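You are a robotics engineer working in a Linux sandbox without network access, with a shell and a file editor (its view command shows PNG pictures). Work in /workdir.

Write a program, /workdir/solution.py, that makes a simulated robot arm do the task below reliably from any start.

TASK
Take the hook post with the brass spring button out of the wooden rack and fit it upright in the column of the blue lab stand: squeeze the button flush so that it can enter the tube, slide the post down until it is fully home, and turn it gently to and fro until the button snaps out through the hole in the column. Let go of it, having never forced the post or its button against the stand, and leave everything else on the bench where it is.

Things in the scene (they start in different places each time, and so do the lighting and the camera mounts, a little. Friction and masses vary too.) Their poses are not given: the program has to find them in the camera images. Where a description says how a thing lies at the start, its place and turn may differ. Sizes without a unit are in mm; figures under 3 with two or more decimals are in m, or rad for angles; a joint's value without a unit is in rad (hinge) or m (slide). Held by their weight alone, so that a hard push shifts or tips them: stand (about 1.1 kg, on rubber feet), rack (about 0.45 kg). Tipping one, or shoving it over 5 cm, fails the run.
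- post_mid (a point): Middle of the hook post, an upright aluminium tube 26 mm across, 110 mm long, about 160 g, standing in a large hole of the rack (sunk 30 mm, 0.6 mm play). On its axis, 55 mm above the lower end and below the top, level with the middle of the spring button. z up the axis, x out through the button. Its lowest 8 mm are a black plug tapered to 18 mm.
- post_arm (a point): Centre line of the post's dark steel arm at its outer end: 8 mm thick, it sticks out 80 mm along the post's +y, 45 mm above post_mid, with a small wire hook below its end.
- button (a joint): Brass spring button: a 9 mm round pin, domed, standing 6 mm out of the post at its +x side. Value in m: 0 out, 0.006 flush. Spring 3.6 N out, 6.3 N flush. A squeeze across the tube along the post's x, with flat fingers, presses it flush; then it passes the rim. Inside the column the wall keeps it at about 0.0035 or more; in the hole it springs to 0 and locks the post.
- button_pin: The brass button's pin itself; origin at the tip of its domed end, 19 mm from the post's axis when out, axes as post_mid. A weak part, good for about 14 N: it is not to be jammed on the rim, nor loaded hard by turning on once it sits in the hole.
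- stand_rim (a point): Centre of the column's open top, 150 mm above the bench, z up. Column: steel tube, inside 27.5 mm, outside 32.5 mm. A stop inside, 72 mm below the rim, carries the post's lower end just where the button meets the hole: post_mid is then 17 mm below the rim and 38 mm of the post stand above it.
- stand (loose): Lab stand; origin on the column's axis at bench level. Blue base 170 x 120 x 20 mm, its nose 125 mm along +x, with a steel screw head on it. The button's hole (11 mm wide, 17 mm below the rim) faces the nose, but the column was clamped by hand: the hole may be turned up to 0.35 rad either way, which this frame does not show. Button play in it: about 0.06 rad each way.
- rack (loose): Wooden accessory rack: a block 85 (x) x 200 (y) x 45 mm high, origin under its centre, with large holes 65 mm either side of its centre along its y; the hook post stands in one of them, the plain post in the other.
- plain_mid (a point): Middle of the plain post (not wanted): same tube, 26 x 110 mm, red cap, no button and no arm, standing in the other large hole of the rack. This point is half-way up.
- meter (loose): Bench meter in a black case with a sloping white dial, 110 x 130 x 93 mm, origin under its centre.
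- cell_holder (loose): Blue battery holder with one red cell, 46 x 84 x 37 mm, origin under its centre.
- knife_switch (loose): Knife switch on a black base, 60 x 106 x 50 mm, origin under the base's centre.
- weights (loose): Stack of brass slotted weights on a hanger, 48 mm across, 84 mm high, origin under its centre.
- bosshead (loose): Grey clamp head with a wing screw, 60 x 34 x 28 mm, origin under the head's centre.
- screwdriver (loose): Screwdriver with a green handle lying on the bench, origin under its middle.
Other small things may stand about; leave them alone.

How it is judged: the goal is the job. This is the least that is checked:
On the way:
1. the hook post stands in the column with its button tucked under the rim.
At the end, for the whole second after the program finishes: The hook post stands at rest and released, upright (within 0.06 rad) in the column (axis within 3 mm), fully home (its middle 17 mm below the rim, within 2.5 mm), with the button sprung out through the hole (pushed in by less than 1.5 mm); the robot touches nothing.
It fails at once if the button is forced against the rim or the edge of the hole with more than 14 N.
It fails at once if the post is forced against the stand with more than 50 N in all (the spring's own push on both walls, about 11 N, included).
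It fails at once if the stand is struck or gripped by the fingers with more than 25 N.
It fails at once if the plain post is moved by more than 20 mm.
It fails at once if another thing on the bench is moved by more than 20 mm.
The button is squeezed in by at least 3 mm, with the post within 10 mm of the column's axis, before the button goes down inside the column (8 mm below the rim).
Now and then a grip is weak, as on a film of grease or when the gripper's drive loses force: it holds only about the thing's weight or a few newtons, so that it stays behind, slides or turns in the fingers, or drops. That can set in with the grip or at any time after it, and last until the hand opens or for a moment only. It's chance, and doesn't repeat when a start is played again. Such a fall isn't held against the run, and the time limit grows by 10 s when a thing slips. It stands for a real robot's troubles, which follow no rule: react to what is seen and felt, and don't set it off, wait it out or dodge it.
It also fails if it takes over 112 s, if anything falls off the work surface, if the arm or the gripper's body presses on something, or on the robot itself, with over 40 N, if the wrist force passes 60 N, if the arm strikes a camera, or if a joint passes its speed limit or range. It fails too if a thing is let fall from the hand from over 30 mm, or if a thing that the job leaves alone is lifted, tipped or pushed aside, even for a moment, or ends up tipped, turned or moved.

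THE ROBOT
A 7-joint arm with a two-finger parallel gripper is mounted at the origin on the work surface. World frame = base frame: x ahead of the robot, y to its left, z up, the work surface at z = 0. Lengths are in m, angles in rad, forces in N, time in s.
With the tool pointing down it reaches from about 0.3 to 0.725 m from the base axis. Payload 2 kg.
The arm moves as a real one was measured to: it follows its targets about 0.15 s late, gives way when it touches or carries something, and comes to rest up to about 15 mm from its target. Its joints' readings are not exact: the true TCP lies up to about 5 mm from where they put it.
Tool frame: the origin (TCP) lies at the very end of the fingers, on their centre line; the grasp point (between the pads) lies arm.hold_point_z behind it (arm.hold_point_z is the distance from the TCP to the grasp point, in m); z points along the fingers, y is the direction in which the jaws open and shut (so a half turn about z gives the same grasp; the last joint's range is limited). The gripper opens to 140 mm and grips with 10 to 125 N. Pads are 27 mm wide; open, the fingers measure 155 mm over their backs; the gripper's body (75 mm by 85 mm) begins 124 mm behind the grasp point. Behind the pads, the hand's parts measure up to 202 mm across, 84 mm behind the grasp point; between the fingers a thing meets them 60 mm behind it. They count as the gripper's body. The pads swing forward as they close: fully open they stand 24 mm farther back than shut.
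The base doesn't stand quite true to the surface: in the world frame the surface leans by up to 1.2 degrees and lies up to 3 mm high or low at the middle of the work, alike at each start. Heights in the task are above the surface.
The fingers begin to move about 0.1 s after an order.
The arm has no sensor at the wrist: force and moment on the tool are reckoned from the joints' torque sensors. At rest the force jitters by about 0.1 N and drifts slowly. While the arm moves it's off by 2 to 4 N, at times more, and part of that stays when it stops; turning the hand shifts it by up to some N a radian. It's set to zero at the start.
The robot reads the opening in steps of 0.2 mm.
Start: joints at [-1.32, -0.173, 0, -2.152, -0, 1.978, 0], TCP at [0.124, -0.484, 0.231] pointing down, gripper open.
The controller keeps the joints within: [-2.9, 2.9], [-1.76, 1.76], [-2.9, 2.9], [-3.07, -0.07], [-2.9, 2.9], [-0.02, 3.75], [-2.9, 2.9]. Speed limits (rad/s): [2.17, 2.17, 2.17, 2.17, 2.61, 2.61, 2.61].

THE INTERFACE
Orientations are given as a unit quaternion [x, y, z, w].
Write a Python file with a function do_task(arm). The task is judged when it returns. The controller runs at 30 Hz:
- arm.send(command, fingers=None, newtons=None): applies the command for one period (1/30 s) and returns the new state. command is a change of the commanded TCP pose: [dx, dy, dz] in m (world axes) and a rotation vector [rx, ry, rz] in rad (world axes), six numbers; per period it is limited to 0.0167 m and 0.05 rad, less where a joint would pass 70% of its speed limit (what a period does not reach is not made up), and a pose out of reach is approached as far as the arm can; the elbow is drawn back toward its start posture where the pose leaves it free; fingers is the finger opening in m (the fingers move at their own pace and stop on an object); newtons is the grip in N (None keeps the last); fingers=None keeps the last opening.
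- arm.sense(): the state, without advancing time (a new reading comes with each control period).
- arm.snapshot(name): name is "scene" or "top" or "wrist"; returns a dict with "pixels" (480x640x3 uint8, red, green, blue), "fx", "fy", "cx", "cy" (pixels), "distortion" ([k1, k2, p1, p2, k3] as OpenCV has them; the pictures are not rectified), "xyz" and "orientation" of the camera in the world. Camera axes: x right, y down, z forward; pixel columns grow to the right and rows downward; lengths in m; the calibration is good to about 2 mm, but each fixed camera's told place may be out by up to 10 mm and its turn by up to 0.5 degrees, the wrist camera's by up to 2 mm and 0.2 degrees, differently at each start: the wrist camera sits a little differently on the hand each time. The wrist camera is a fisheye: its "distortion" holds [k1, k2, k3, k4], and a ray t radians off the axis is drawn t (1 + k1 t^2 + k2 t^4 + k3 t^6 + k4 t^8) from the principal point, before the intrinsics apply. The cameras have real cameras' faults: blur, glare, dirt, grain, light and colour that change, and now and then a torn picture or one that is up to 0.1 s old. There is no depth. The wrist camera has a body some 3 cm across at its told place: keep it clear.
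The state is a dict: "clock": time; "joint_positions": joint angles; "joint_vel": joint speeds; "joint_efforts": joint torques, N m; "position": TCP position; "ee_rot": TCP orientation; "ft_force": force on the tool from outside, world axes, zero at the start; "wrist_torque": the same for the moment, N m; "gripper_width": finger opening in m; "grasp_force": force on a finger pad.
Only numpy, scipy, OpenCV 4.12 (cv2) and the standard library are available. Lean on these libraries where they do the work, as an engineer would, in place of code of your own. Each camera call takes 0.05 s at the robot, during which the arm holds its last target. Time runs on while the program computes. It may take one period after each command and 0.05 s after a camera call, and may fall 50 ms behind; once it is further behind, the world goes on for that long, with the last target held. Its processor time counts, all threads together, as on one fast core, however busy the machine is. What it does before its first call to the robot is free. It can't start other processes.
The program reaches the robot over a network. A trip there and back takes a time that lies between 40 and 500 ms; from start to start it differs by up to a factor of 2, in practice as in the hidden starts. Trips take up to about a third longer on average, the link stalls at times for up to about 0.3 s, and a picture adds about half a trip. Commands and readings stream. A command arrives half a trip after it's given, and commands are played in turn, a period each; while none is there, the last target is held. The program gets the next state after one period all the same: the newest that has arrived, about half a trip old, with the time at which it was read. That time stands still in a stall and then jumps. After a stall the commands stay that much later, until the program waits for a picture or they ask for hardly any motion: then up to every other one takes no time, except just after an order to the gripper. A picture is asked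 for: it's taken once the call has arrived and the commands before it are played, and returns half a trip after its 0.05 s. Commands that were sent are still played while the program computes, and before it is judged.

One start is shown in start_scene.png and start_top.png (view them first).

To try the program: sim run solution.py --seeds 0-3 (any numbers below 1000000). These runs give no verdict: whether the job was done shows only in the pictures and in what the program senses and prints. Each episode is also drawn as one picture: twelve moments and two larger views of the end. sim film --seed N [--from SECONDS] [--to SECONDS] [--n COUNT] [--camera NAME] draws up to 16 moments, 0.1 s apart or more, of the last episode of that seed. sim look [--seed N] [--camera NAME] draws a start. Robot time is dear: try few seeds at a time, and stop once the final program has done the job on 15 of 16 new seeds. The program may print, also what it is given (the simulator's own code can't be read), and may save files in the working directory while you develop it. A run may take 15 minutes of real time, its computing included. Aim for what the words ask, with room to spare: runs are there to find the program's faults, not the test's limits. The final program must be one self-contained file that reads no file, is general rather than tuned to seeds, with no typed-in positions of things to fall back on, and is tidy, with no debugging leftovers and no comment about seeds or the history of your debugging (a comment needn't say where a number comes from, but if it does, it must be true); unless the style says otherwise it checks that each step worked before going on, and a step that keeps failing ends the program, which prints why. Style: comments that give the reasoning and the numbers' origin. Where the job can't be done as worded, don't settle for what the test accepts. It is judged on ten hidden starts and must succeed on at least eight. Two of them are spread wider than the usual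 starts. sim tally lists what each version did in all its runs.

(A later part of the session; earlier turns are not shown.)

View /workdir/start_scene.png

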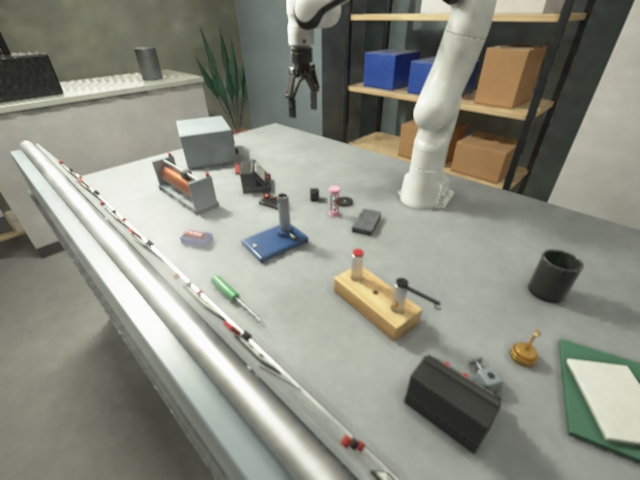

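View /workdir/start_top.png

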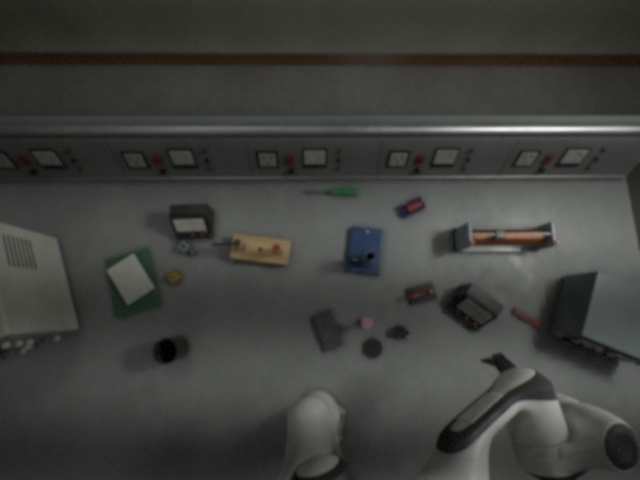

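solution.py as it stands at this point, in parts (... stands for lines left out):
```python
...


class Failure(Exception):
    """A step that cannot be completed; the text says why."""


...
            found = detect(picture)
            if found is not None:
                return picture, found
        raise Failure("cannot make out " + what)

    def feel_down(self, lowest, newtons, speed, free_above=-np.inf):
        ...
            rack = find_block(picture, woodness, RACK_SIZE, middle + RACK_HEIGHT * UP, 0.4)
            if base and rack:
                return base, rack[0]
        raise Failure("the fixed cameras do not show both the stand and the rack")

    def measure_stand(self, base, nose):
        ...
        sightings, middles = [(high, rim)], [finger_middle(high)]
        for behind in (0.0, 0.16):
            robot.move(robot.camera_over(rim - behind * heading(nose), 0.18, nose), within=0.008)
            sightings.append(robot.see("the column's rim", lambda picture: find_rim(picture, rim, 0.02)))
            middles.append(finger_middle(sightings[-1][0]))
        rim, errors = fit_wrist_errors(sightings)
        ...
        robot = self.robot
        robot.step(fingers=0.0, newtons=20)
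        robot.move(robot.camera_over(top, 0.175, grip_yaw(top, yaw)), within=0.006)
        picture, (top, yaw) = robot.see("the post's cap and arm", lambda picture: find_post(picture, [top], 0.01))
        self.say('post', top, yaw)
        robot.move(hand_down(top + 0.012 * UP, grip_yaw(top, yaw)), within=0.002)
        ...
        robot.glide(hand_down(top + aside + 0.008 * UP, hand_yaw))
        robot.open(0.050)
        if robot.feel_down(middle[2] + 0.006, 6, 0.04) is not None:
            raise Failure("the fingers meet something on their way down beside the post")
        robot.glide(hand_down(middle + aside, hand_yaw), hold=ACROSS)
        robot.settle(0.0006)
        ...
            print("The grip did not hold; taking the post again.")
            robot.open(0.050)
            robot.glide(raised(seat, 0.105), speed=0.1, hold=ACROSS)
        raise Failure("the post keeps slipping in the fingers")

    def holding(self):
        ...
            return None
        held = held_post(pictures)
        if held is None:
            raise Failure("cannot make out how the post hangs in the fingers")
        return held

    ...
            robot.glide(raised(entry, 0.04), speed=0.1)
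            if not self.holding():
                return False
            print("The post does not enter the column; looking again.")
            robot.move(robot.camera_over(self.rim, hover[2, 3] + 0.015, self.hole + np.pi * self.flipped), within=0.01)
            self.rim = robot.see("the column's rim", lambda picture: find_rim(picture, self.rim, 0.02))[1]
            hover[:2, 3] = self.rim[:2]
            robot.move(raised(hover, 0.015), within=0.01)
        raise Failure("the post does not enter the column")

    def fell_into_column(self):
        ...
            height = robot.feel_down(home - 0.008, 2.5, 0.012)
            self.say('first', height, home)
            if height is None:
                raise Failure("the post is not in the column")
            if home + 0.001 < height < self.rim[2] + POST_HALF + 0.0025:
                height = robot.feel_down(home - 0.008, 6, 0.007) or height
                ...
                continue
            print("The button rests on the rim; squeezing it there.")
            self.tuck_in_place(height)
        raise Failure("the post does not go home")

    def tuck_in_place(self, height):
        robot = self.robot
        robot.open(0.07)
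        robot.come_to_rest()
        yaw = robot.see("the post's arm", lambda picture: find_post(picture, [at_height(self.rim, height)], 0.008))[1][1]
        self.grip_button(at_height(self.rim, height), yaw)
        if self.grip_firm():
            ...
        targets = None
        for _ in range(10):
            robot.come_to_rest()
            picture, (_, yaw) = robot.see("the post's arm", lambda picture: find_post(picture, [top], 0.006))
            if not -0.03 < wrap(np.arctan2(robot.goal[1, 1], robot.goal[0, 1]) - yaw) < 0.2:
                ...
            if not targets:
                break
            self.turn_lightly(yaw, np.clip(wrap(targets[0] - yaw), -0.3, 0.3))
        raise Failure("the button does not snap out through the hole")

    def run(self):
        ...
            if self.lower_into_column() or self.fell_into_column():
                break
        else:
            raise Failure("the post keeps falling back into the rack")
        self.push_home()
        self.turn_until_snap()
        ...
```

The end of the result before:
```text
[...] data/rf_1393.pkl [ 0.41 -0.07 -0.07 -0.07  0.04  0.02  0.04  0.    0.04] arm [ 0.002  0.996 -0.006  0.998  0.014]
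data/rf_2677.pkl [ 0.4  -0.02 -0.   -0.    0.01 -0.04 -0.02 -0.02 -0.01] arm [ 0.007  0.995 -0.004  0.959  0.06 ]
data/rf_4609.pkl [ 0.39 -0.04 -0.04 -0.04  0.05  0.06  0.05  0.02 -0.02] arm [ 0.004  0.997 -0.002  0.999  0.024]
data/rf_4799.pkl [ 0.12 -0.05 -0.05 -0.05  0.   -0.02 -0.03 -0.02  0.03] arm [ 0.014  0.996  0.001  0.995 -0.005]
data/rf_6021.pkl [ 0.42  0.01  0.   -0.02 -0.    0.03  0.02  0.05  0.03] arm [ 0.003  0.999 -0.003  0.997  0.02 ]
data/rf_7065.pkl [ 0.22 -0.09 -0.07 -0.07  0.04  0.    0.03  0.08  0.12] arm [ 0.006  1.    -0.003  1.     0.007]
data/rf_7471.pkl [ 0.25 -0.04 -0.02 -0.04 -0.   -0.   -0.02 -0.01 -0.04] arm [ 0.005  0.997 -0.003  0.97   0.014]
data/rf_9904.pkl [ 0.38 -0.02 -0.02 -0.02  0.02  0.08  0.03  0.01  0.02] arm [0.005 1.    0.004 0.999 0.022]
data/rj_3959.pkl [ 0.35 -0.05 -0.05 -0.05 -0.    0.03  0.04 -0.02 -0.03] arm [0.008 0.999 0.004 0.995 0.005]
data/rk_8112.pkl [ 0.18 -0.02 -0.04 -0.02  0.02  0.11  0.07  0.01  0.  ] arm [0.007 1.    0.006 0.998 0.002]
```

```bash
cd /workdir; cp solution.py dev/v3.py; cat > solution.py <<'EOF'
"""Take the hook post out of the rack and lock it into the column of the lab stand.

1. A fixed camera finds the stand and the rack roughly, by colour.
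2. Wrist pictures of the column give its rim, its axis and the direction of its hole, and at the
   same time calibrate the wrist's joint readings: the fit has only 1.5 mm of play.
3. The post's top is felt, and the post is gripped with the very ends of the fingers level with the
   middle of the button. That squeezes the button flush and leaves its lower half uncovered.
4. The post goes down the column, button toward the hole, until the fingers meet the rim. The
   button's lower half is then inside, so the wall keeps it in when the fingers open.
5. The shut fingers push the post home. Unless the brass then plainly stands out of the hole, the
   post is turned to and fro in a grip so light that it slips before the button is loaded hard.

Units are m, rad, N and s. A "yaw" is the direction in which the button (or the hole) faces.
"""
import cv2
import numpy as np
from scipy.optimize import least_squares
from scipy.spatial.transform import Rotation

cv2.setNumThreads(1)  # the time of all threads is charged, so more of them gain nothing

# Sizes from the task description.
POST_RADIUS, POST_HALF = 0.013, 0.055
BUTTON_RADIUS, BUTTON_TIP = 0.0045, 0.019
ARM_DROP, ARM_RADIUS = 0.010, 0.004  # the arm's centre line lies ARM_DROP below the post's top
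RACK_SIZE, RACK_HEIGHT, RACK_HOLES, RACK_DEPTH = (0.085, 0.200), 0.045, 0.065, 0.030
TOP_IN_RACK = RACK_HEIGHT - RACK_DEPTH + 2 * POST_HALF
BASE_SIZE, BASE_AHEAD = (0.170, 0.120), 0.040  # the base's centre lies BASE_AHEAD before the column
RIM_HEIGHT, BORE_RADIUS, COLUMN_RADIUS, HOLE_DEPTH = 0.150, 0.01375, 0.01625, 0.017
PAD_HALF = 0.0135
# Sizes read off wrist pictures: the black cap's flat top, and the height of the base's outline,
# which lies below its 20 mm top because its edges are rounded.
CAP_RADIUS, BASE_EDGE = 0.012, 0.015

UP = np.array([0.0, 0.0, 1.0])


class Failure(Exception):
    """A step that cannot be completed; the text says why."""


# ---------------------------------------------------------------------------------------- geometry
# A pose is a 4 x 4 matrix; a twist is a shift and a rotation vector, both in world axes.

def heading(angle):
    """Level unit vector(s) in the given direction(s)."""
    angle = np.asarray(angle, float)
    return np.stack([np.cos(angle), np.sin(angle), np.zeros_like(angle)], -1)


def wrap(angle):
    return (angle + np.pi) % (2 * np.pi) - np.pi


def at_height(point, height):
    return np.array([point[0], point[1], height])


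def make_pose(position, rotation):
    pose = np.eye(4)
    pose[:3, :3], pose[:3, 3] = rotation.as_matrix(), position
    return pose


def difference(to, since):
    """The twist that takes one pose to another."""
    turn = Rotation.from_matrix(to[:3, :3] @ since[:3, :3].T)
    return np.r_[to[:3, 3] - since[:3, 3], turn.as_rotvec()]


def shifted(pose, twist):
    turn = Rotation.from_rotvec(twist[3:]) * Rotation.from_matrix(pose[:3, :3])
    return make_pose(pose[:3, 3] + twist[:3], turn)


def raised(pose, rise):
    return shifted(pose, np.r_[rise * UP, 0, 0, 0])


def hand_down(position, yaw):
    """Hand pointing down with its jaws along yaw. The post's arm then lies between the fingers,
    on the side away from the wrist camera."""
    return make_pose(position, Rotation.from_euler("xz", [np.pi, yaw + np.pi / 2]))


def hand_yaw(pose):
    return np.arctan2(pose[1, 1], pose[0, 1])


def azimuth(pose):
    return np.arctan2(pose[1, 3], pose[0, 3])


def last_joint(pose):
    """Angle of the last joint for a hand that points down: zero when the tool's x points outward."""
    return wrap(azimuth(pose) - hand_yaw(pose) - np.pi / 2)


def half_turn(point, yaw):
    """0, or pi where the usual grip would bring the last joint within 0.25 rad of its limit."""
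    return 0.0 if abs(last_joint(hand_down(point, yaw))) < 2.65 else np.pi


# ------------------------------------------------------------------------------------------ vision
# Everything is measured by projecting points of the known shapes into the picture, which takes care
# of lens and perspective. Logarithms of the pixel values make the tests blind to the light's level.
# A function that cannot see its object well enough returns None.

class Picture:
    """A snapshot with its camera model. Wrist pictures come with the joints' readings."""

    def __init__(self, shot, joints=None):
        self.joints = joints
        self.logs = np.log(shot["pixels"].astype(np.float32) + 8)  # the 8 tames the grain in the black
        # The grey bench fills most of any picture, so the median tint is that of the light.
        thumbnail = self.logs[::8, ::8].reshape(-1, 3)
        self.logs -= np.median(thumbnail - thumbnail[:, 1:2], axis=0)
        self.told = make_pose(shot["xyz"], Rotation.from_quat(shot["orientation"]))
        self.pose, self.hand = self.told, None  # Robot.correct() refines these for wrist pictures
        self.matrix = np.array([[shot["fx"], 0, shot["cx"]], [0, shot["fy"], shot["cy"]], [0, 0, 1.0]])
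        self.distortion = np.array(shot["distortion"], float)
        self.lens = cv2 if joints is None else cv2.fisheye

    def sample(self, points):
        """Log colours at a (rows, columns, 3) array of world points."""
        local = (points.reshape(1, -1, 3) - self.pose[:3, 3]) @ self.pose[:3, :3]
        where = self.lens.projectPoints(local, np.zeros(3), np.zeros(3), self.matrix, self.distortion)[0]
        where = where.reshape(*points.shape[:2], 2).astype(np.float32)
        return cv2.remap(self.logs, where, None, cv2.INTER_LINEAR, borderMode=cv2.BORDER_REPLICATE)

    def sample_in_hand(self, points):
        """The same for points given in the tool frame."""
        return self.sample(points @ self.hand[:3, :3].T + self.hand[:3, 3])

    def slide(self, point, height):
        """Move a sighted point along its line of sight to a better known height."""
        ray = point - self.pose[:3, 3]
        return point + ray * (height - point[2]) / ray[2]


def brightness(logs):
    return logs.mean(-1)


def darkness(logs):
    return -logs.mean(-1)


def warmth(logs):
    """Red over blue: above zero for wood and brass, zero for grey, below it for the blue base."""
    return logs[..., 0] - logs[..., 2]


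def blueness(logs):
    """Capped at 1, like woodness, so that a small vivid thing cannot outscore a large pale one."""
    return np.clip(-warmth(logs) / 0.4, 0, 1)


def woodness(logs):
    red, green, blue = np.moveaxis(logs, -1, 0)
    return np.clip(np.minimum((red - blue) / 0.3, (green - blue) / 0.12), 0, 1) * (red > green - 0.03)


def square(half, step):
    """A level grid of points around the origin."""
    ticks = np.arange(-round(half / step), round(half / step) + 1) * step
    return np.stack(np.meshgrid(ticks, ticks, [0.0], indexing="ij"), -1)[:, :, 0]


def search(picture, quality, shape, reach, centre, slack, step, yaws=(0.0,)):
    """Place a level shape, within slack of centre, where the quality inside it most exceeds that
    around it. shape(x, y) gives both masks out to reach. Returns the excess, the place and the yaw."""
    field = quality(picture.sample(centre + square(reach + slack, step))).astype(np.float32)
    local = square(reach, step)
    best = (-np.inf, centre, 0.0)
    for yaw in yaws:
        inside, around = shape(local @ heading(yaw), local @ heading(yaw + np.pi / 2))
        kernel = (inside / inside.sum() - around / around.sum()).astype(np.float32)
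        scores = cv2.matchTemplate(field, kernel, cv2.TM_CCORR)
        if scores.max() > best[0]:
            cell = np.array(np.unravel_index(scores.argmax(), scores.shape))
            best = (scores.max(), centre + np.r_[(cell - (len(scores) - 1) / 2) * step, 0], yaw)
    return best


def smooth(rows, blur):
    return cv2.GaussianBlur(rows, (0, 0), blur, sigmaY=0.1)


def slopes(rows, blur=1.5):
    return np.gradient(smooth(rows, blur), axis=1)


def peaks(rows, ticks):
    """Where each row is highest, refined between the ticks with a parabola."""
    k = np.clip(rows.argmax(1), 1, len(ticks) - 2)
    before, top, after = (rows[np.arange(len(k)), k + d] for d in (-1, 0, 1))
    shift = np.clip(0.5 * (before - after) / np.minimum(before - 2 * top + after, -1e-9), -1, 1)
    return ticks[k] + shift * (ticks[1] - ticks[0])


def robust_fit(design, values, tolerance):
    """Linear fit that ignores stray values. Also returns the share of values that agree with it."""
    start = np.linalg.lstsq(design, np.full(len(values), np.median(values)), rcond=None)[0]
    fit = least_squares(lambda c: (design @ c - values) / tolerance, start, loss="cauchy", f_scale=0.5, x_scale="jac")
    return fit.x, np.mean(abs(fit.fun) < 1)


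def find_block(picture, colour, size, centre, slack):
    """Centre and turn (but for a half turn) of a coloured rectangle: the stand's base or the rack."""
    def shape(x, y):
        out = np.maximum(abs(x) - size[0] / 2, abs(y) - size[1] / 2)
        return out < 0, (out > 0.004) & (out < 0.020)
    yaws = np.linspace(-np.pi / 2, np.pi / 2, 30, endpoint=False)
    score, centre, yaw = search(picture, colour, shape, 0.135, centre, slack, 0.005, yaws)
    # From the top camera these two were measured to score above 0.5, all else about 0.2 at most.
    return (centre, yaw) if score > 0.3 else None


def fit_base(picture, foot, nose):
    """The column's foot and the nose's direction, from the outline of the base seen from above."""
    (length, width), run = BASE_SIZE, np.linspace(-0.4, 0.4, 15)
    sides = [np.c_[run * length, np.full(15, s * width / 2)] for s in (-1, 1)]
    sides += [np.c_[np.full(15, s * length / 2), run * width] for s in (-1, 1)]
    outline = np.vstack(sides) + [BASE_AHEAD, 0]
    normals = np.repeat([(0, -1), (0, 1), (-1, 0), (1, 0)], 15, axis=0)
    # How far each point moves outward for a shift, a turn and an even growth of the outline.
    design = np.c_[normals, outline[:, 0] * normals[:, 1] - outline[:, 1] * normals[:, 0], np.ones(60)]
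    for span in (0.012, 0.005, 0.003):
        ticks, axes = np.arange(-span, span, 0.0004), heading([nose, nose + np.pi / 2])
        blue = -warmth(picture.sample(foot + (outline[:, None] + normals[:, None] * ticks[:, None]) @ axes))
        blue -= np.median(blue[:, -1])
        blue = np.minimum(blue, 0.6 * np.median(blue[:, 0]))  # so that glints on the edge count for little
        fit, agree = robust_fit(design, peaks(-slopes(blue, 2.0), ticks), 0.0012)
        foot, nose = foot + fit[:2] @ axes, nose + fit[2]
    return (foot, nose) if agree > 0.6 else None


def fit_dark_disc(picture, centre, radius):
    """Refine the centre of a level dark disc (the bore, the post's cap) from its edge."""
    rays = heading(np.linspace(0, 2 * np.pi, 72, endpoint=False))
    for span in (0.004, 0.0025):
        ticks = np.arange(-span, span, 0.00025)
        light = brightness(picture.sample(centre + rays[:, None] * (radius + ticks[:, None])))
        fit, agree = robust_fit(np.c_[rays[:, :2], np.ones(72)], peaks(slopes(light), ticks), 0.0006)
        centre = centre + np.r_[fit[:2], 0]
    return centre if agree > 0.45 and abs(fit[2]) < 0.002 else None


def find_rim(picture, guess, slack):
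    """Centre of the empty column's top: a bright ring round a dark bore."""
    def shape(x, y):
        r = np.hypot(x, y)
        return (r > BORE_RADIUS) & (r < COLUMN_RADIUS), (r > 0.007) & (r < BORE_RADIUS - 0.001)
    score, centre, _ = search(picture, brightness, shape, 0.018, guess, slack, 0.001)
    return fit_dark_disc(picture, centre, BORE_RADIUS) if score > 0.3 else None


def find_hole(picture, rim, nose):
    """Direction of the hole. Seen from behind, through the bore, it is a light patch in the dark far wall."""
    angles = nose + np.arange(-0.95, 0.951, 0.01)
    depths = HOLE_DEPTH + np.arange(-0.0025, 0.0026, 0.0005)
    wall = rim + heading(angles) * (BORE_RADIUS + COLUMN_RADIUS) / 2 - depths[:, None, None] * UP
    slope = slopes(np.exp(picture.sample(wall)[..., 2] / 2).mean(0)[None], 4.0)[0]
    best = (0.04, None)
    for half in range(26, 38):  # 11 mm of wall span 0.37 rad either way, less where the hole's sides hide it
        both_edges = np.sqrt(np.maximum(slope[:-2 * half], 0) * np.maximum(-slope[2 * half:], 0))
        if both_edges.max() > best[0]:
            best = (both_edges.max(), peaks(both_edges[None], angles[half:-half])[0])
    return best[1]


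def find_post(picture, places, slack):
    """Top and yaw of the hook post, if it stands near one of the places, from its dark cap and arm."""
    def shape(x, y):
        arm = np.hypot(x, y - np.clip(y, 0, 0.075)) - ARM_RADIUS
        out = np.minimum(np.hypot(x, y) - POST_RADIUS, arm)
        return out < -0.0005, (out > 0.002) & (out < 0.008)
    yaws = np.linspace(-np.pi, np.pi, 72, endpoint=False)
    matches = [search(picture, darkness, shape, 0.09, place, slack, 0.002, yaws) for place in places]
    score, top, yaw = max(matches, key=lambda match: match[0])
    top = fit_dark_disc(picture, top, POST_RADIUS) if score > 0.15 else None
    if top is None:
        return None
    # Refine the yaw: just outside both edges of the arm it must be lighter than just inside them.
    yaws = yaw + np.arange(-0.15, 0.151, 0.005)
    line = top - ARM_DROP * UP + np.arange(0.022, 0.0701, 0.003)[:, None, None] * heading(yaws + np.pi / 2)
    light = [brightness(picture.sample(line + s * ARM_RADIUS * heading(yaws))) for s in (-1.3, -0.7, 0.7, 1.3)]
    fits = smooth(np.tanh((light[0] - light[1] - light[2] + light[3]) / 0.6).mean(0)[None], 2.0)
    return (top, peaks(fits, yaws)[0]) if fits.max() > 0.3 else None


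def finger_middle(picture):
    """Where along the jaws the shut fingers appear. Not being at zero is the camera mount's error."""
    across, back = np.meshgrid(np.arange(-0.014, 0.014, 0.00025), np.linspace(-0.020, -0.004, 9))
    light = brightness(picture.sample_in_hand(np.stack([np.full_like(back, -PAD_HALF), across, back], -1)))
    slope, ticks = slopes(light.mean(0)[None]), across[0]
    left, right = (peaks(s * slope[:, s * ticks > 0.003], ticks[s * ticks > 0.003])[0] for s in (-1, 1))
    return (left + right) / 2 if abs(right - left - 0.014) < 0.002 else None  # they appear 14 mm across


def cap_edges(picture, near, span):
    """How far from its ideal place in the hand the cap's far edge appears, on either side of the arm.

    It is looked for within span of near; NaN where it does not show. The reading changes by 0.4 mm
    for each mm that the post slides, and the two sides part when a swing makes up for a slide."""
    edges = np.full(2, np.nan)
    for k, side in enumerate((-1, 1)):
        if np.isfinite(near[k]):
            arc = CAP_RADIUS * heading(side * np.radians(np.arange(26, 49, 2))) - POST_HALF * UP
            ticks = near[k] + np.arange(-span, span, 0.0002)
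            light = brightness(picture.sample_in_hand(arc[:, None] + ticks[:, None] * heading(0.0)))
            slope = slopes(light, 2.0).mean(0)[None]
            if slope.max() > 0.015:
                edges[k] = peaks(slope, ticks)[0]
    return edges


def find_held_post(pictures):
    """Lower end (in the tool frame) and swing of a post that has shifted between the pads.

    The pads keep it in one plane, which leaves a slide, a swing and a small offset. These are searched
    for the outline with the best edges in all pictures: the background's edges differ between them."""
    camera = (np.linalg.inv(pictures[0].hand) @ pictures[0].pose)[:3, 3]
    jaws, pivot = np.array([0.0, 1.0, 0.0]), 0.008  # the axis passes the pads about this far from their ends
    # Distance below the top, radius, angles round the axis in degrees, and whether the inside is dark.
    outlines = [(0.0, CAP_RADIUS, np.r_[-60:-24:7, 25:61:7], True),  # the cap's far edge
                (0.005, POST_RADIUS, np.r_[130:231:10], True),  # the cap's near edge
                (0.102, POST_RADIUS, np.r_[120:241:10], False),  # the tube's lower end
                (np.tile(np.linspace(0.062, 0.098, 5), 2), POST_RADIUS, np.repeat([-95, 85], 5), False)]  # its sides

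    def place(slide, swing, offset):
        axis = np.stack([np.sin(swing), 0 * swing, -np.cos(swing)], -1)[:, None]
        through = np.stack([offset, 0 * offset, 0 * offset - pivot], -1)[:, None]
        return through + (POST_HALF - pivot - slide)[:, None, None] * axis, axis

    def score(top, axis):
        total = 0
        for drop, radius, degrees, dark_inside in outlines:
            angles = np.radians(degrees)[:, None]
            out = np.cos(angles) * np.cross(axis, jaws) + np.sin(angles) * jaws
            edge = top - np.reshape(drop, (-1, 1)) * axis + radius * out
            across = np.cross(edge - camera, np.cross(axis, out) if np.isscalar(drop) else axis)
            across *= np.sign(np.sum(across * out, -1, keepdims=True)) / np.linalg.norm(across, axis=-1, keepdims=True)
            steps = np.array([picture.sample_in_hand(edge + 0.0009 * across)  # a good pixel to either side
                              - picture.sample_in_hand(edge - 0.0009 * across) for picture in pictures])
            steps = np.tanh((steps.mean(-1) if dark_inside else np.sqrt((steps ** 2).mean(-1))) / 0.3)
            total = total + (steps.mean(0) + steps.min(0)).mean(1) / 2
        return total

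    best = np.array([0.024, 0.25, 0.0])  # the arm's weight swings the post one way rather than the other
    for spans in ([(0.027, 13), (0.6, 81), (0.005, 7)], [(0.005, 11), (0.04, 11), (0.003, 11)]):
        grid = best + np.stack(np.meshgrid(*[np.linspace(-h, h, n) for h, n in spans]), -1).reshape(-1, 3)
        scores = score(*place(*grid.T))
        best = grid[scores.argmax()]
    top, axis = place(*best[:, None])
    return ((top - 2 * POST_HALF * axis).ravel(), best[1]) if scores.max() > 1.5 else None  # of 4 at best


def brass_showing(picture, rim, yaw):
    """Warmth of the warmest spot where a sprung button stands out of the column. The camera must look
    down along the wall there, so that a button which is still inside stays hidden."""
    spot = rim - HOLE_DEPTH * UP + (COLUMN_RADIUS + BUTTON_TIP) / 2 * heading(yaw)
    return cv2.GaussianBlur(warmth(picture.sample(spot + square(0.007, 0.0005))), (0, 0), 1.5).max()


# ------------------------------------------------------------------------------------------- robot

PERIOD = 1 / 30
SPEED_LIMITS = np.array([2.17] * 4 + [2.61] * 3)
# Link lengths, offsets and quarter twists of a Franka Panda (modified Denavit-Hartenberg), and the distances
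# of flange and TCP along the last axis. With these the joints' readings give exactly the TCP that is reported.
LINKS = [(0, 0.333, 0), (0, 0, -1), (0, 0.316, 1), (0.0825, 0, 1), (-0.0825, 0.384, -1), (0, 0, 1), (0.088, 0, 1)]
FLANGE, TOOL = 0.107, 0.350866
# The arm acts like springs in the joints and at the flange (about 1 N per mm at the TCP) that pull against dry
# friction, which is what leaves it short of its target. The stiffnesses are round values that match a press on
# the bench; the torques (N m) are fitted to slow test moves. Making up for all of the friction would risk hunting.
JOINT_STIFFNESS = np.diag([40.0, 30, 50, 25, 35, 25, 10])
FLANGE_STIFFNESS = np.diag([750.0] * 3 + [15.0] * 3)
FRICTION = 0.85 * np.array([0.95, 1.25, 0.7, 0.95, 0.83, 0.95, 0.5])
STANDING_TORQUE = np.array([0.35, -1.15, 0.1, 0.25, -0.15, 0.19, 0.075])
# The wanted motion at which a joint's friction is made up in full. It is larger for joints 1 and 3, which are
# often sliding already as the elbow is drawn back, and would overshoot.
SLIDE_SCALE = np.array([0.005, 0.0015, 0.005, 0.0015, 0.002, 0.0015, 0.002])
DEAD_BAND = np.array([0.0002] * 3 + [0.001] * 3)  # errors too small to chase
# The axes on which the measured pose is fed back. None are in contact, where that would build up force.
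ALL, ACROSS, NONE = np.ones(6), np.array([1.0, 1, 0, 1, 1, 1]), np.zeros(6)


def kinematics(joints):
    """TCP pose, and the Jacobians of TCP and flange."""
    pose, frames = np.eye(4), []
    for (a, d, s), q in zip(LINKS, joints):
        c, cq, sq = 1 - abs(s), np.cos(q), np.sin(q)
        pose = pose @ [[cq, -sq, 0, a], [sq * c, cq * c, -s, -d * s], [sq * s, cq * s, c, d * c], [0, 0, 0, 1]]
        frames.append(pose[:3, 2:].copy())
    axes, pivots = np.transpose(frames, (2, 0, 1))
    tcp, flange = (np.hstack([np.cross(axes, pivots[-1] + reach * axes[-1] - pivots), axes]).T
                   for reach in (TOOL, FLANGE))
    pose[:3, 3] += TOOL * axes[-1]
    return pose, tcp, flange


def fit_wrist_errors(sightings):
    """One point, sighted in three or more wrist pictures, and the errors of the last three joints' readings
    that make the lines of sight meet. These three joints can stand for any small turn of the hand."""
    rays = [(point - picture.pose[:3, 3]) @ picture.pose[:3, :3] for picture, point in sightings]
    mounts = [np.linalg.inv(kinematics(picture.joints)[0]) @ picture.told for picture, _ in sightings]

    def misfit(x):
        out = [x[3:] / 0.02]  # 0.02 rad at the wrist is about the 5 mm by which the TCP may be out
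        for (picture, _), ray, mount in zip(sightings, rays, mounts):
            camera = kinematics(picture.joints + np.r_[0, 0, 0, 0, x[3:]])[0] @ mount
            seen = (x[:3] - camera[:3, 3]) @ camera[:3, :3]
            out.append((seen / np.linalg.norm(seen) - ray / np.linalg.norm(ray)) / 0.0006)  # a fifth of a pixel
        return np.concatenate(out)
    fit = least_squares(misfit, np.r_[sightings[0][1], 0, 0, 0], x_scale=1e-3)
    return fit.x[:3], np.r_[0, 0, 0, 0, fit.x[3:]]


class Robot:
    """The arm, made to follow a goal pose to about a millimetre.

    Poses are in the working frame, which recalibrate() sets true to the stand's column."""

    def __init__(self, arm):
        self.arm = arm
        self.joint_errors, self.level, self.camera_error = np.zeros(7), np.eye(4), 0.0
        self.read(arm.sense())
        self.goal, self.sent = self.pose.copy(), self.pose.copy()
        self.trim, self.sliding = np.zeros(6), np.zeros(7)
        self.forces, self.heights = [], []
        self.delay, self.picture_times = 0.4, []  # from a command to the reading of its effect; look() measures it
        self.mount = np.linalg.inv(self.pose) @ Picture(arm.snapshot("wrist")).told

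    def read(self, state):
        self.state, self.width, self.grip = state, state["gripper_width"], state["grasp_force"]
        self.joints = np.array(state["joint_positions"])
        pose, self.jacobian, self.flange_jacobian = kinematics(self.joints + self.joint_errors)
        self.pose = self.level @ pose

    def recalibrate(self, joint_errors, level):
        """Adopt a new calibration without moving."""
        before = self.pose
        self.joint_errors, self.level = joint_errors, level
        self.read(self.state)
        self.goal = self.pose @ np.linalg.inv(before) @ self.goal

    def correct(self, picture):
        """Give a wrist picture its camera and hand poses under the present calibration."""
        true, told = (kinematics(picture.joints + errors)[0] for errors in (self.joint_errors, 0))
        picture.pose = self.level @ true @ np.linalg.inv(told) @ picture.told
        picture.hand = picture.pose @ np.linalg.inv(self.mount)
        picture.pose[:3, 3] -= self.camera_error * picture.hand[:3, 1]
        return picture

    def step(self, twist=NONE, hold=NONE, fingers=None, newtons=None):
        """One period: move the goal by twist, and command a pose that leads it by what the arm will lack."""
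        error = hold * difference(self.goal, self.pose)
        self.goal = shifted(self.goal, twist)
        # An integrator, slow enough to be stable under the delay, takes up what the model misses.
        excess = np.clip(error - np.clip(error, -DEAD_BAND, DEAD_BAND), -20 * DEAD_BAND, 20 * DEAD_BAND)
        self.trim = np.clip(self.trim + 0.6 * PERIOD / self.delay * excess, -40 * DEAD_BAND, 40 * DEAD_BAND)
        # Friction opposes the way each joint has to go over the next ten periods.
        inverse = np.linalg.pinv(self.jacobian)
        wanted = np.clip(inverse @ (10 * twist + error) / SLIDE_SCALE, -1, 1)
        self.sliding += np.clip(wanted - self.sliding, -0.25, 0.25)
        stiffness = JOINT_STIFFNESS + self.flange_jacobian.T @ FLANGE_STIFFNESS @ self.flange_jacobian
        lead = np.linalg.solve(stiffness, FRICTION * self.sliding + STANDING_TORQUE) - self.joint_errors
        target = shifted(np.linalg.inv(self.level) @ self.goal, self.jacobian @ lead + self.trim)
        # Stay inside the controller's limits for a period, because it does not make up what it cuts off.
        command = difference(target, self.sent)
        command /= max(1, np.linalg.norm(command[:3]) / 0.016, np.linalg.norm(command[3:]) / 0.048,
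                       np.max(abs(inverse @ command) / (0.55 * SPEED_LIMITS * PERIOD)))
        self.sent = shifted(self.sent, command)
        self.read(self.arm.send(command.tolist(), fingers=fingers, newtons=newtons))
        self.forces.append(self.state["ft_force"][2])
        self.heights.append(self.pose[2, 3])

    def wait(self, seconds):
        for _ in range(round(seconds / PERIOD)):
            self.step()

    def glide(self, *poses, speed=0.3, hold=NONE):
        """Move the goal through the poses, with rounded corners and ends soft enough to keep the overshoot small."""
        legs = []
        for since, to in zip((self.goal, *poses), poses):
            leg = difference(to, since)
            turn = wrap(azimuth(to) - azimuth(since)) - (last_joint(to) - last_joint(since))
            if abs(turn - leg[5]) > np.pi:  # the short way round would run the last joint into its limit
                leg[3:] *= 1 - 2 * np.pi / np.linalg.norm(leg[3:])
            legs.append(leg)
        sizes = np.linalg.norm(np.reshape(legs, (-1, 2, 3)), axis=2)
        ramp = np.clip(np.sqrt(sizes.sum(0) @ [1 / 0.15, 1 / 4]), 0.25, 1.1)
        counts = [round(max(distance / speed, angle / 1.2, 0.7 * ramp) / PERIOD) for distance, angle in sizes]
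        steps = np.vstack([np.tile(leg / count, (count, 1)) for leg, count in zip(legs, counts)])
        window = np.hanning(round(ramp / PERIOD) + 2)[1:-1]
        for twist in np.transpose([np.convolve(column, window / window.sum()) for column in steps.T]):
            self.step(twist, hold)
        self.goal = poses[-1].copy()

    def at_rest(self):
        velocity = self.jacobian @ self.state["joint_vel"]
        return np.linalg.norm(velocity[:3]) < 0.004 and np.linalg.norm(velocity[3:]) < 0.015

    def come_to_rest(self):
        self.wait(self.delay)
        for _ in range(30):
            if self.at_rest():
                return
            self.step()

    def settle(self, within):
        """Close in on the goal, for 2.5 s at most. An angle counts by what it does to a point 125 mm away."""
        self.come_to_rest()
        for _ in range(round(2.5 / PERIOD)):
            error = difference(self.goal, self.pose)
            off = max(np.linalg.norm(error[:3]), 0.125 * np.linalg.norm(error[3:]))
            if off < within and self.at_rest():
                return
            self.step(hold=ALL if off > within / 2 else NONE)
        if off > within + 0.004:
            raise Failure(f"the arm stays {1e3 * off:.0f} mm short of its goal")

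    def move(self, *poses, within, speed=0.3):
        self.glide(*poses, speed=speed)
        self.settle(within)

    def camera_over(self, point, height, yaw):
        """The pose with the TCP at height and the camera over point, or as near as is well within reach."""
        pose = hand_down(at_height(point, height), yaw)
        pose[:2, 3] -= (pose[:3, :3] @ self.mount[:3, 3])[:2]
        radius = np.linalg.norm(pose[:2, 3])
        pose[:2, 3] *= np.clip(radius, 0.29, 0.69) / radius
        return pose

    def open(self, opening):
        """Bring the empty fingers to an opening."""
        self.step(fingers=opening, newtons=20)
        for _ in range(90):
            if abs(self.width - opening) < 0.001:
                return
            self.step()
        raise Failure("the fingers do not reach the opening they are told")

    def look(self):
        self.wait(0.1)  # a picture may be this old
        before = self.state["clock"]
        shot = self.arm.snapshot("wrist")
        self.read(self.arm.sense())
        # A picture takes 0.05 s and one and a half trips; the arm lags its target by nearly 0.2 s more.
        self.picture_times.append(self.state["clock"] - before)
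        self.delay = (np.median(self.picture_times) - 0.05) / 1.5 + 0.2
        return self.correct(Picture(shot, self.joints))

    def see(self, what, detect):
        """A picture and what detect finds in it. Further tries move a little, against glare and dirt."""
        for attempt in range(4):
            if attempt >= 2:
                self.move(shifted(self.goal, np.r_[0.012 * UP - 0.018 * self.goal[:3, 0], 0, 0, 0]), within=0.008)
            picture = self.look()
            found = detect(picture)
            if found is not None:
                return picture, found
        raise Failure("cannot make out " + what)

    def feel_down(self, lowest, newtons, speed, free_above=-np.inf):
        """Go down until something pushes back; return the TCP's height there, or None on reaching lowest.

        The force overshoots by 1 N for each mm commanded during the delay: some 4 N at 12 mm/s. The force
        reading wanders while the arm moves, so a small rise counts only if the arm has stalled as well.
        Below free_above the hand is left to give way sideways."""
        zero, start = np.median(self.forces[-8:]), len(self.forces)
        speed *= min(1, 0.38 / self.delay)
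        spare = lag = round(self.delay / PERIOD) + 5
        while spare:
            drop = np.clip(self.goal[2, 3] - lowest, 0, speed * PERIOD)
            if drop < 1e-6:
                spare -= 1
            self.step(np.r_[-drop * UP, 0, 0, 0], ACROSS if self.pose[2, 3] > free_above else NONE)
            push = np.mean(self.forces[-2:]) - zero
            stalled = len(self.forces) - start > lag and self.heights[-5] - self.heights[-1] < speed * PERIOD
            if push > newtons + 3 or (push > newtons and stalled):
                height = self.goal[2, 3] = self.pose[2, 3]  # takes the force off without lifting
                self.wait(0.2)
                return height
        return None


# --------------------------------------------------------------------------------------------- job

GRIP = 20  # N: three times the button's spring, yet short of the 25 N that the stand may take
CLEAR_OPENING = 0.050  # leaves 9 mm on both sides of tube and button
LIGHT_GRIP = 3.0  # N: with a pad friction measured near 1.1 it slips at 0.09 N m, some 6 N on the button


class Job:
    def __init__(self, arm):
        self.robot = Robot(arm)
        self.rim = self.nose = self.hole = None  # set by measure_stand
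        self.cap = self.flip = None  # how the post sat in the fingers when it was taken

    def report(self, text):
        print(f"{self.robot.state['clock']:5.1f} s  {text}")

    def survey(self):
        """Rough places of stand and rack, searched for over all of the bench in front of the robot."""
        middle = np.array([0.5, 0.0, 0.0])
        for camera in ("top", "top", "scene"):
            picture = Picture(self.robot.arm.snapshot(camera))
            base = find_block(picture, blueness, BASE_SIZE, middle + BASE_EDGE * UP, 0.4)
            rack = find_block(picture, woodness, RACK_SIZE, middle + RACK_HEIGHT * UP, 0.4)
            if base and rack:
                return base, rack[0]
        raise Failure("the fixed cameras do not show both the stand and the rack")

    def measure_stand(self, base, nose):
        """Find rim and nose, calibrate, and set the working frame's z along the column.

        The bench's lean and the error of the wrist's readings can each use up most of the 0.03 rad
        by which the post may be tilted in the column."""
        robot = self.robot
        robot.step(fingers=0.0, newtons=GRIP)
        robot.move(robot.camera_over(base - BASE_AHEAD * heading(nose), 0.30, nose), within=0.01, speed=0.45)

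        def whole_stand(picture):
            block = find_block(picture, blueness, BASE_SIZE, base, 0.06)
            rim = find_rim(picture, at_height(block[0], RIM_HEIGHT), 0.06) if block else None
            return None if rim is None else (rim, block)
        high, (rim, (base, nose)) = robot.see("the stand", whole_stand)
        nose = wrap(nose + np.pi * ((base - rim) @ heading(nose) < 0))

        # A move down shows the hand's tilt, a move sideways its turn and the rim's height.
        sightings = [(high, rim)]
        for behind in (0.0, 0.16):
            robot.move(robot.camera_over(rim - behind * heading(nose), 0.18, nose), within=0.008)
            sightings.append(robot.see("the column's rim", lambda picture: find_rim(picture, rim, 0.02)))
        pictures = [picture for picture, _ in sightings]
        rim, errors = fit_wrist_errors(sightings)
        if abs(errors).max() > 0.05 or abs(rim[2] - RIM_HEIGHT) > 0.015:
            raise Failure("the pictures of the rim disagree with one another")
        robot.recalibrate(errors, np.eye(4))

        foot = rim - (RIM_HEIGHT - BASE_EDGE) * UP
        fits = [fit for fit in (fit_base(robot.correct(picture), foot, nose) for picture in pictures[:2]) if fit]
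        if fits:  # without them the column is taken to be upright, which the arm's give can absorb
            foot, nose = np.mean([fit[0] for fit in fits], axis=0), fits[-1][1]
        turn = Rotation.align_vectors([UP], [(rim - foot) / np.linalg.norm(rim - foot)])[0]

        # The jaws centre the post, so only along them does the camera's error not cancel between post and rim.
        middles = [middle for middle in map(finger_middle, pictures) if middle is not None]
        robot.camera_error = np.median(middles) if middles else 0.0
        rim = rim - robot.camera_error * heading(nose)
        self.rim, self.nose = at_height(rim, RIM_HEIGHT), nose
        robot.recalibrate(errors, make_pose(self.rim - turn.apply(rim), turn))
        return robot.correct(pictures[-1])

    def sight_hole(self, from_behind):
        """Find the hole's direction, a second time from right opposite it, where its sides hide it evenly."""
        def hole_in(picture):
            rim = find_rim(picture, self.rim, 0.005)
            return None if rim is None else find_hole(picture, rim, self.nose)
        robot, first = self.robot, hole_in(from_behind)
        self.hole = self.nose if first is None else first
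        robot.move(robot.camera_over(self.rim - 0.16 * heading(self.hole), 0.18, self.nose), within=0.008)
        second = hole_in(robot.look())
        if second is not None:
            self.hole = second
        if first is None and second is None:
            self.report("The hole does not show; it will be found by turning.")
        else:
            self.report(f"The hole is turned {self.hole - self.nose:+.2f} rad from the nose.")

    def locate_in_rack(self, rack):
        robot = self.robot
        robot.step(fingers=0.12)  # out of the camera's way
        robot.move(robot.camera_over(rack, 0.21, 0.0), within=0.01)

        def post_in(picture):
            block = find_block(picture, woodness, RACK_SIZE, rack, 0.05)
            if block is None:
                return None
            along = RACK_HOLES * heading(block[1] + np.pi / 2)
            return find_post(picture, [at_height(block[0] + s * along, TOP_IN_RACK) for s in (-1, 1)], 0.02)
        return robot.see("the hook post standing in the rack", post_in)[1]

    def sight_post(self, top, yaw):
        """Look from straight above, where an error in height does not shift what is seen."""
        robot = self.robot
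        robot.step(fingers=0.0, newtons=GRIP)
        height = max(top[2], RIM_HEIGHT) + 0.025
        robot.move(robot.camera_over(top, height, yaw + half_turn(top, yaw)), within=0.006)
        return robot.see("the post's cap and arm", lambda picture: find_post(picture, [top], 0.01))

    def measure_post(self, top, yaw):
        """Top and yaw of the post. Its height is felt, as the grip must be within 2 mm of the button's middle."""
        robot = self.robot
        picture, (top, yaw) = self.sight_post(top, yaw)
        robot.move(hand_down(top + 0.012 * UP, yaw + half_turn(top, yaw)), within=0.002)
        height = robot.feel_down(top[2] - 0.015, 2.5, 0.010)
        if height is None or abs(height - top[2]) > 0.008:
            raise Failure("the fingers do not meet the post's top where it should be")
        return picture.slide(top, height), yaw

    def squeeze_button(self, top, yaw):
        """Grip the post with the fingers' ends level with the button's middle; say whether the grip is firm."""
        robot = self.robot
        self.flip = half_turn(top, yaw)
        middle, aside = top - POST_HALF * UP, (BUTTON_TIP - POST_RADIUS) / 2 * heading(yaw)
        robot.glide(hand_down(top + aside + 0.010 * UP, yaw + self.flip))
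        robot.open(CLEAR_OPENING)
        if robot.feel_down(middle[2] + 0.006, 6, 0.04) is not None:
            raise Failure("the fingers meet something on their way down beside the post")
        robot.glide(hand_down(middle + aside, yaw + self.flip), hold=ACROSS)
        robot.settle(0.001)
        # The hand starts centred on tube and button together, and follows as the button goes in.
        # Otherwise the spring's 4 to 6 N would bear on rack or stand, about enough to tip them.
        robot.open(BUTTON_TIP + POST_RADIUS + 0.003)
        openings = np.linspace(BUTTON_TIP + POST_RADIUS, 2 * POST_RADIUS, 24)
        for opening in openings:
            robot.step(np.r_[-aside / len(openings), 0, 0, 0], fingers=opening)
        robot.step(fingers=0.0, newtons=GRIP)
        robot.wait(robot.delay + 0.1)
        return self.grip_firm()

    def grip_firm(self):
        return abs(self.robot.width - 2 * POST_RADIUS) < 0.0012 and self.robot.grip > 0.6 * GRIP

    def holding(self):
        return self.robot.width > 0.018

    def cap_unmoved(self, picture):
        """Whether the post sits as it was taken, to within a slide of 2 mm. A greasy grip shows only here."""
        shifts = abs(cap_edges(picture, self.cap, 0.0025) - self.cap)
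        return np.any(shifts < 0.0008) and not np.any(shifts >= 0.0008)

    def take_from_rack(self, top, yaw):
        """Grip the post and try the grip with a lift of 18 mm, at which the rack still guides it."""
        robot = self.robot
        for _ in range(3):
            top, yaw = self.measure_post(top, yaw)
            firm = self.squeeze_button(top, yaw)
            seat = robot.goal.copy()
            if firm:
                self.cap = cap_edges(robot.look(), [-0.0015, -0.0015], 0.003)
                robot.glide(raised(seat, 0.018), speed=0.06, hold=ACROSS)
                robot.come_to_rest()
                # Against a black background the cap cannot be checked; how_held() then measures afresh.
                if (np.isnan(self.cap).all() or self.cap_unmoved(robot.look())) and self.grip_firm():
                    self.report("The post is held with its button flush.")
                    return
                robot.feel_down(seat[2, 3], 2.5, 0.012)
            self.report("The grip does not hold; taking the post again.")
            robot.open(CLEAR_OPENING)
            robot.glide(raised(seat, 0.105), speed=0.15, hold=ACROSS)
        raise Failure("the post keeps slipping in the fingers")

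    def how_held(self, hover, doubted):
        """The post's lower end in the tool frame and its swing; None if the hand is empty."""
        robot = self.robot
        pictures = [robot.look()]
        if not self.holding():
            return None
        if not doubted and self.cap_unmoved(pictures[0]):
            return POST_HALF * UP, 0.0
        # From here the camera sees the lower end against the plain blue of the base.
        over_base = 0.015 * UP + 0.07 * heading(self.nose) - 0.045 * hover[:3, 0]
        robot.move(shifted(hover, np.r_[over_base, 0, 0, 0]), within=0.01)
        pictures.append(robot.look())
        if not self.holding():
            return None
        held = find_held_post(pictures)
        if held is None:
            raise Failure("cannot make out how the post hangs in the fingers")
        self.report(f"The post hangs {1e3 * (np.linalg.norm(held[0]) - POST_HALF):.0f} mm low, swung by {held[1]:.2f} rad.")
        return held

    def lower_into_column(self):
        """Carry the post over, lower it as far as it goes and let go. False if it is lost on the way.

        Gripped as planned it stops with the fingers on the rim, and after a slip with the button on it.
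        Either feels 3.5 N plus the overshoot, which leaves room under the button's 14 N."""
        robot = self.robot
        yaw = self.hole + self.flip
        hover = hand_down(self.rim + (POST_HALF + 0.04) * UP, yaw)  # clears the rim after a slide of up to 40 mm
        robot.glide(raised(robot.goal, hover[2, 3] - robot.goal[2, 3]), hover)
        for attempt in range(3):
            held = self.how_held(hover, doubted=attempt > 0)
            if held is None:
                return False
            tip, swing = held
            entry = shifted(hover, np.r_[0, 0, 0, swing * hover[:3, 1]])  # the post upright, its end at the rim
            entry[:3, 3] = self.rim - entry[:3, :3] @ tip
            if swing:
                robot.move(raised(entry, 0.035), within=0.003)
            robot.glide(raised(entry, 0.014 if swing else 0.008), speed=0.06, hold=ACROSS)
            robot.settle(0.0012)
            height = robot.feel_down(entry[2, 3] - POST_HALF - 0.012, 3.5, 0.012, free_above=entry[2, 3] - 0.002)
            if height is not None and height < entry[2, 3] - 0.018 and self.holding():  # well past its taper
                self.let_go_in_column(height, upright=abs(swing) < 0.05)
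                return True
            robot.glide(raised(entry, 0.04), speed=0.1)
            if not self.holding():
                return False
            self.report("The post does not enter the column; looking again.")
            robot.move(robot.camera_over(self.rim, hover[2, 3] + 0.015, yaw), within=0.01)
            self.rim = robot.see("the column's rim", lambda picture: find_rim(picture, self.rim, 0.02))[1]
            hover[:2, 3] = self.rim[:2]
            robot.move(raised(hover, 0.015), within=0.01)
        raise Failure("the post does not enter the column")

    def let_go_in_column(self, height, upright=True):
        """Open and rise clear of the post. If the fingers met the rim, that is its height better than by sight."""
        robot = self.robot
        if upright and height < RIM_HEIGHT + 0.004:  # a button on the rim stops the fingers 7 mm higher or more
            self.rim[2] = min(height, RIM_HEIGHT + 0.0025)
            self.report("The fingers have met the rim.")
        robot.open(CLEAR_OPENING)
        robot.glide(raised(robot.goal, self.rim[2] + 0.075 - height), speed=0.1)

    def fell_into_column(self):
        robot = self.robot
        self.report("The post has slipped out of the fingers; looking for it in the column, then in the rack.")
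        robot.step(fingers=0.12)
        robot.move(robot.camera_over(self.rim, 0.25, self.hole), within=0.01)
        return find_post(robot.look(), [self.rim + (POST_HALF + BUTTON_RADIUS) * UP], 0.006) is not None

    def tuck_in_place(self, height):
        """Squeeze the button of a post that rests on it, turn it toward the hole and lower it under the rim."""
        robot = self.robot
        top = at_height(self.rim, height)
        _, (_, yaw) = self.sight_post(top, self.hole)
        robot.glide(hand_down(top + 0.02 * UP, yaw + half_turn(top, yaw)))
        if self.squeeze_button(top, yaw):
            robot.glide(raised(hand_down(robot.goal[:3, 3], self.hole + self.flip), 0.003), speed=0.1)
            robot.come_to_rest()
            height = robot.feel_down(RIM_HEIGHT - 0.008, 3.5, 0.008, free_above=np.inf)
            if height is None:
                raise Failure("the fingers do not meet the rim")
            self.let_go_in_column(height)
        else:
            self.let_go_in_column(robot.pose[2, 3], upright=False)

    def push_home(self):
        """Push on the post's top with shut fingers, which needs no grip and measures how deep it sits."""
        robot = self.robot
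        for attempt in range(4):
            home, level_with_rim = self.rim[2] + POST_HALF - HOLE_DEPTH, self.rim[2] + POST_HALF
            robot.move(hand_down(self.rim + 0.070 * UP, self.hole), within=0.003, speed=0.1)
            robot.open(0.0)
            # A tucked post was measured to slide at about its own weight, so the first push is light.
            height = robot.feel_down(home - 0.008, 2.5, 0.012)
            # One that rests on its button stands BUTTON_RADIUS above level_with_rim and must not be pushed.
            if height is not None and home + 0.001 < height < level_with_rim + 0.0025:
                inside = height < level_with_rim - BUTTON_RADIUS
                height = robot.feel_down(home - 0.008, 6 + 3 * attempt * inside, 0.007)
            if height is None:
                raise Failure("the post is not in the column")
            robot.glide(raised(robot.goal, 0.014))
            if height < home + 0.003:
                self.report(f"The post is home: its top stands {1e3 * (height - self.rim[2]):.1f} mm above the rim.")
                return
            if height > level_with_rim:
                self.report("The button is not under the rim; squeezing it in place.")
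                self.tuck_in_place(height)
        raise Failure("the post does not go home")

    def turn_lightly(self, yaw, turn):
        """Turn the post in a grip that slips once the button has locked it."""
        robot = self.robot
        robot.move(hand_down(robot.goal[:3, 3], yaw), hand_down(self.rim + 0.012 * UP, yaw), within=0.001, speed=0.08)
        robot.open(2 * POST_RADIUS + 0.004)
        # The gripper's least force is 10 N, so the grip is set by the opening: measured at 9 N for each mm.
        opening = 2 * POST_RADIUS - 0.0003
        for _ in range(4):
            robot.step(fingers=opening, newtons=10)
            robot.wait(robot.delay + 0.2)
            if abs(robot.grip - LIGHT_GRIP) < 0.8:
                count = round(abs(turn) / 0.2 / PERIOD) + 1
                for _ in range(count):
                    robot.step(np.r_[0, 0, 0, turn / count * UP])
                robot.come_to_rest()
                break
            opening += (robot.grip - LIGHT_GRIP) / 9000
        robot.open(0.07)

    def check_button(self):
        """The post's yaw, and how much brass shows outside the column."""
        robot = self.robot
        top = self.rim + (POST_HALF - HOLE_DEPTH) * UP
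        robot.come_to_rest()
        picture, (_, yaw) = robot.see("the post's arm", lambda picture: find_post(picture, [top], 0.006))
        if not -0.03 < wrap(hand_yaw(robot.goal) - yaw) < 0.2:  # the camera does not look along the wall there
            robot.move(hand_down(robot.goal[:3, 3], yaw + 0.1), within=0.003)
            picture = robot.look()
        return yaw, brass_showing(picture, self.rim, yaw)

    def turn_until_snap(self):
        """Turn to and fro, first across the hole as sighted, then over all of the 0.35 rad it may be turned.

        Sprung brass was measured to show with a warmth of 0.12 to 0.5, glints on steel with up to 0.12.
        So a weak showing counts only once the post has been turned and faces the hole."""
        self.robot.open(0.07)
        yaw, brass = self.check_button()
        side = 1 if wrap(self.hole - yaw) > 0 else -1
        targets = [self.hole + 0.1 * side, self.hole - 0.1 * side, self.nose - 0.4 * side, self.nose + 0.4 * side]
        needed, refused = 0.2, set()
        while brass < needed and len(refused) < 2:
            if not targets or self.robot.state["clock"] > 100:  # a turn takes up to 10 of the 112 s
                raise Failure("the button does not snap out through the hole")
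            # At most 0.3 rad at a time: pads that slipped round by 0.55 rad would meet the post's arm.
            before, turn = yaw, np.clip(wrap(targets[0] - yaw), -0.3, 0.3)
            self.turn_lightly(yaw, turn)
            yaw, brass = self.check_button()
            self.report(f"Turned the hand by {turn:+.2f} rad, the post by {wrap(yaw - before):+.2f}; brass {brass:.2f}.")
            needed = 0.08 if abs(wrap(yaw - self.hole)) < 0.15 else 0.2
            stopped = abs(turn) > 0.15 and abs(wrap(yaw - before)) < abs(turn) - 0.12
            if stopped:
                refused.add(np.sign(turn))  # a post that stops both ways is locked
            if stopped or abs(wrap(targets[0] - yaw)) < 0.07:
                targets.pop(0)
        self.report(f"The button has snapped out through the hole (brass {brass:.2f}).")

    def run(self):
        (base, nose), rack = self.survey()
        self.sight_hole(self.measure_stand(base, nose))
        for _ in range(3):
            self.take_from_rack(*self.locate_in_rack(rack))
            if self.lower_into_column() or self.fell_into_column():
                break
        else:
            raise Failure("the post keeps falling back into the rack")
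        self.push_home()
        self.turn_until_snap()
        self.robot.glide(hand_down(self.rim + 0.09 * UP, self.hole), speed=0.1)
        self.robot.come_to_rest()
        self.report("Done.")


def do_task(arm):
    try:
        Job(arm).run()
    except Failure as failure:
        print("Stopped:", failure)
EOF
awk 'length>120{print FILENAME": "FNR": "length}' solution.py
cat > dev/t7.py <<'EOF'
import sys,time; sys.path.insert(0,'dev')
from lib import *
import solution
for f in sorted(glob.glob('data/r[dfjk]*')):
    log,P=load(f)
    if len(P)<9: continue
    e=P[-1] if f[6]!='d' else P[-2]; rim=at_height(e.goal[:3,3],.15) if '1215' not in f else find_rim(P[3],at_height(P[1].pose[:3,3],.15),.02)
    nose=hand_yaw(P[3].goal); c=find_rim(P[3],rim,.006); post=find_post(e,[rim+.038*UP],.006)
    q=P[5]; p2=find_post(q,[at_height(q.pose[:3,3],.125)],.012)
    b=find_block(P[0],blueness,BASE_SIZE,at_height(rim,.015),.1); rk=find_block(P[4],woodness,RACK_SIZE,at_height(P[4].pose[:3,3],.045),.05)
    H=[p for p in P if abs(p.state['gripper_width']-.0254)<.001 and p.state['grasp_force']>10]; ref=cap_edges(H[0],[-.0015]*2,.003)
    print(f,round(find_hole(P[3],c,nose),3),post and np.round([post[1],brass_showing(e,rim,post[1])],2),round(p2[1],3),b is not None,rk is not None,fit_base(P[1],rim-.135*UP,nose) is not None,[None if m is None else round(m*1e3,1) for m in map(finger_middle,P[:3])],(ref*1e3).round(1),[((cap_edges(p,ref,.0025)-ref)*1e3).round(1).tolist() for p in H[1:3]])
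log,P=load(glob.glob('data/rk_1215*')[0]); print(find_held_post(P[6:8]))
EOF
sed -i 's/c=p.pixels\[/c=(np.exp(p.logs)-8)[/' dev/lib.py; python3 dev/t7.py
```

```text
solution.py: 775: 124
solution.py: 915: 121
data/rd_0450.pkl -0.194 [-0.2   0.24] 0.25 True True True [-0.5, -1.5, -1.4] [-0.9 -1.9] [[0.0, 0.0], [0.2, -0.0]]
data/rd_2165.pkl -0.163 [-0.17  0.12] -0.417 True True True [0.4, 0.5, 0.6] [-0.9 -1.9] [[0.0, -0.5], [0.0, -0.6]]
data/rf_1393.pkl 0.008 [-0.05  0.4 ] 0.397 True True True [0.4, 0.3, 0.4] [-1.9 -2.7] [[0.0, 0.1], [0.1, -0.0]]
data/rf_2677.pkl 0.422 [0.43 0.4 ] -0.042 True True True [-1.7, -1.8, -1.7] [ 0.2 -1.1] [[-0.0, 0.0], [-0.1, 0.1]]
data/rf_4609.pkl 0.238 [0.19 0.39] -0.155 True True True [-0.6, -0.7, -0.5] [-0.5 -1.2] [[0.2, -0.1], [-0.1, 0.3]]
data/rf_4799.pkl -0.135 [-0.17  0.12] 0.717 True True True [-1.9, -2.0, -2.0] [-0.6 -1.3] [[0.0, 0.0], [0.1, 0.2]]
data/rf_6021.pkl -0.228 [-0.3   0.42] -0.141 True True True [-1.0, 0.1, -0.9] [-1.  -1.3] [[-0.0, -0.1], [0.1, -0.1]]
data/rf_7065.pkl 0.189 [0.12 0.23] 0.352 True True True [-2.3, -2.3, -1.9] [-2.3 -1.8] [[-0.0, -0.0], [-0.0, -0.1]]
data/rf_7471.pkl -0.329 [-0.35  0.25] -0.357 True True True [-1.5, -1.5, None] [-2. -3.] [[0.0, 0.1], [0.1, 0.1]]
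data/rf_9904.pkl 0.008 [-0.    0.38] -0.115 True True True [-1.1, -1.1, -1.0] [-0.5 -1. ] [[-0.0, 0.0], [0.0, -0.3]]
data/rj_3959.pkl -0.007 [-0.12  0.35] 0.329 True True True [None, 0.5, 0.5] [-0.5 -1.1] [[-0.0, 0.0], [0.1, 0.2]]
data/rk_1215.pkl 0.179 [0.08 0.29] -0.0 True True True [-1.4, -1.4, -1.3] [ nan -3.9] [[nan, -0.9], [nan, -0.9]]
data/rk_8112.pkl -0.125 [-0.11  0.18] 0.551 True True True [-0.6, -0.7, -0.6] [-1.8 -1.6] []
(array([-0.0262,  0.    ,  0.0714]), 0.29600000000000004)
```

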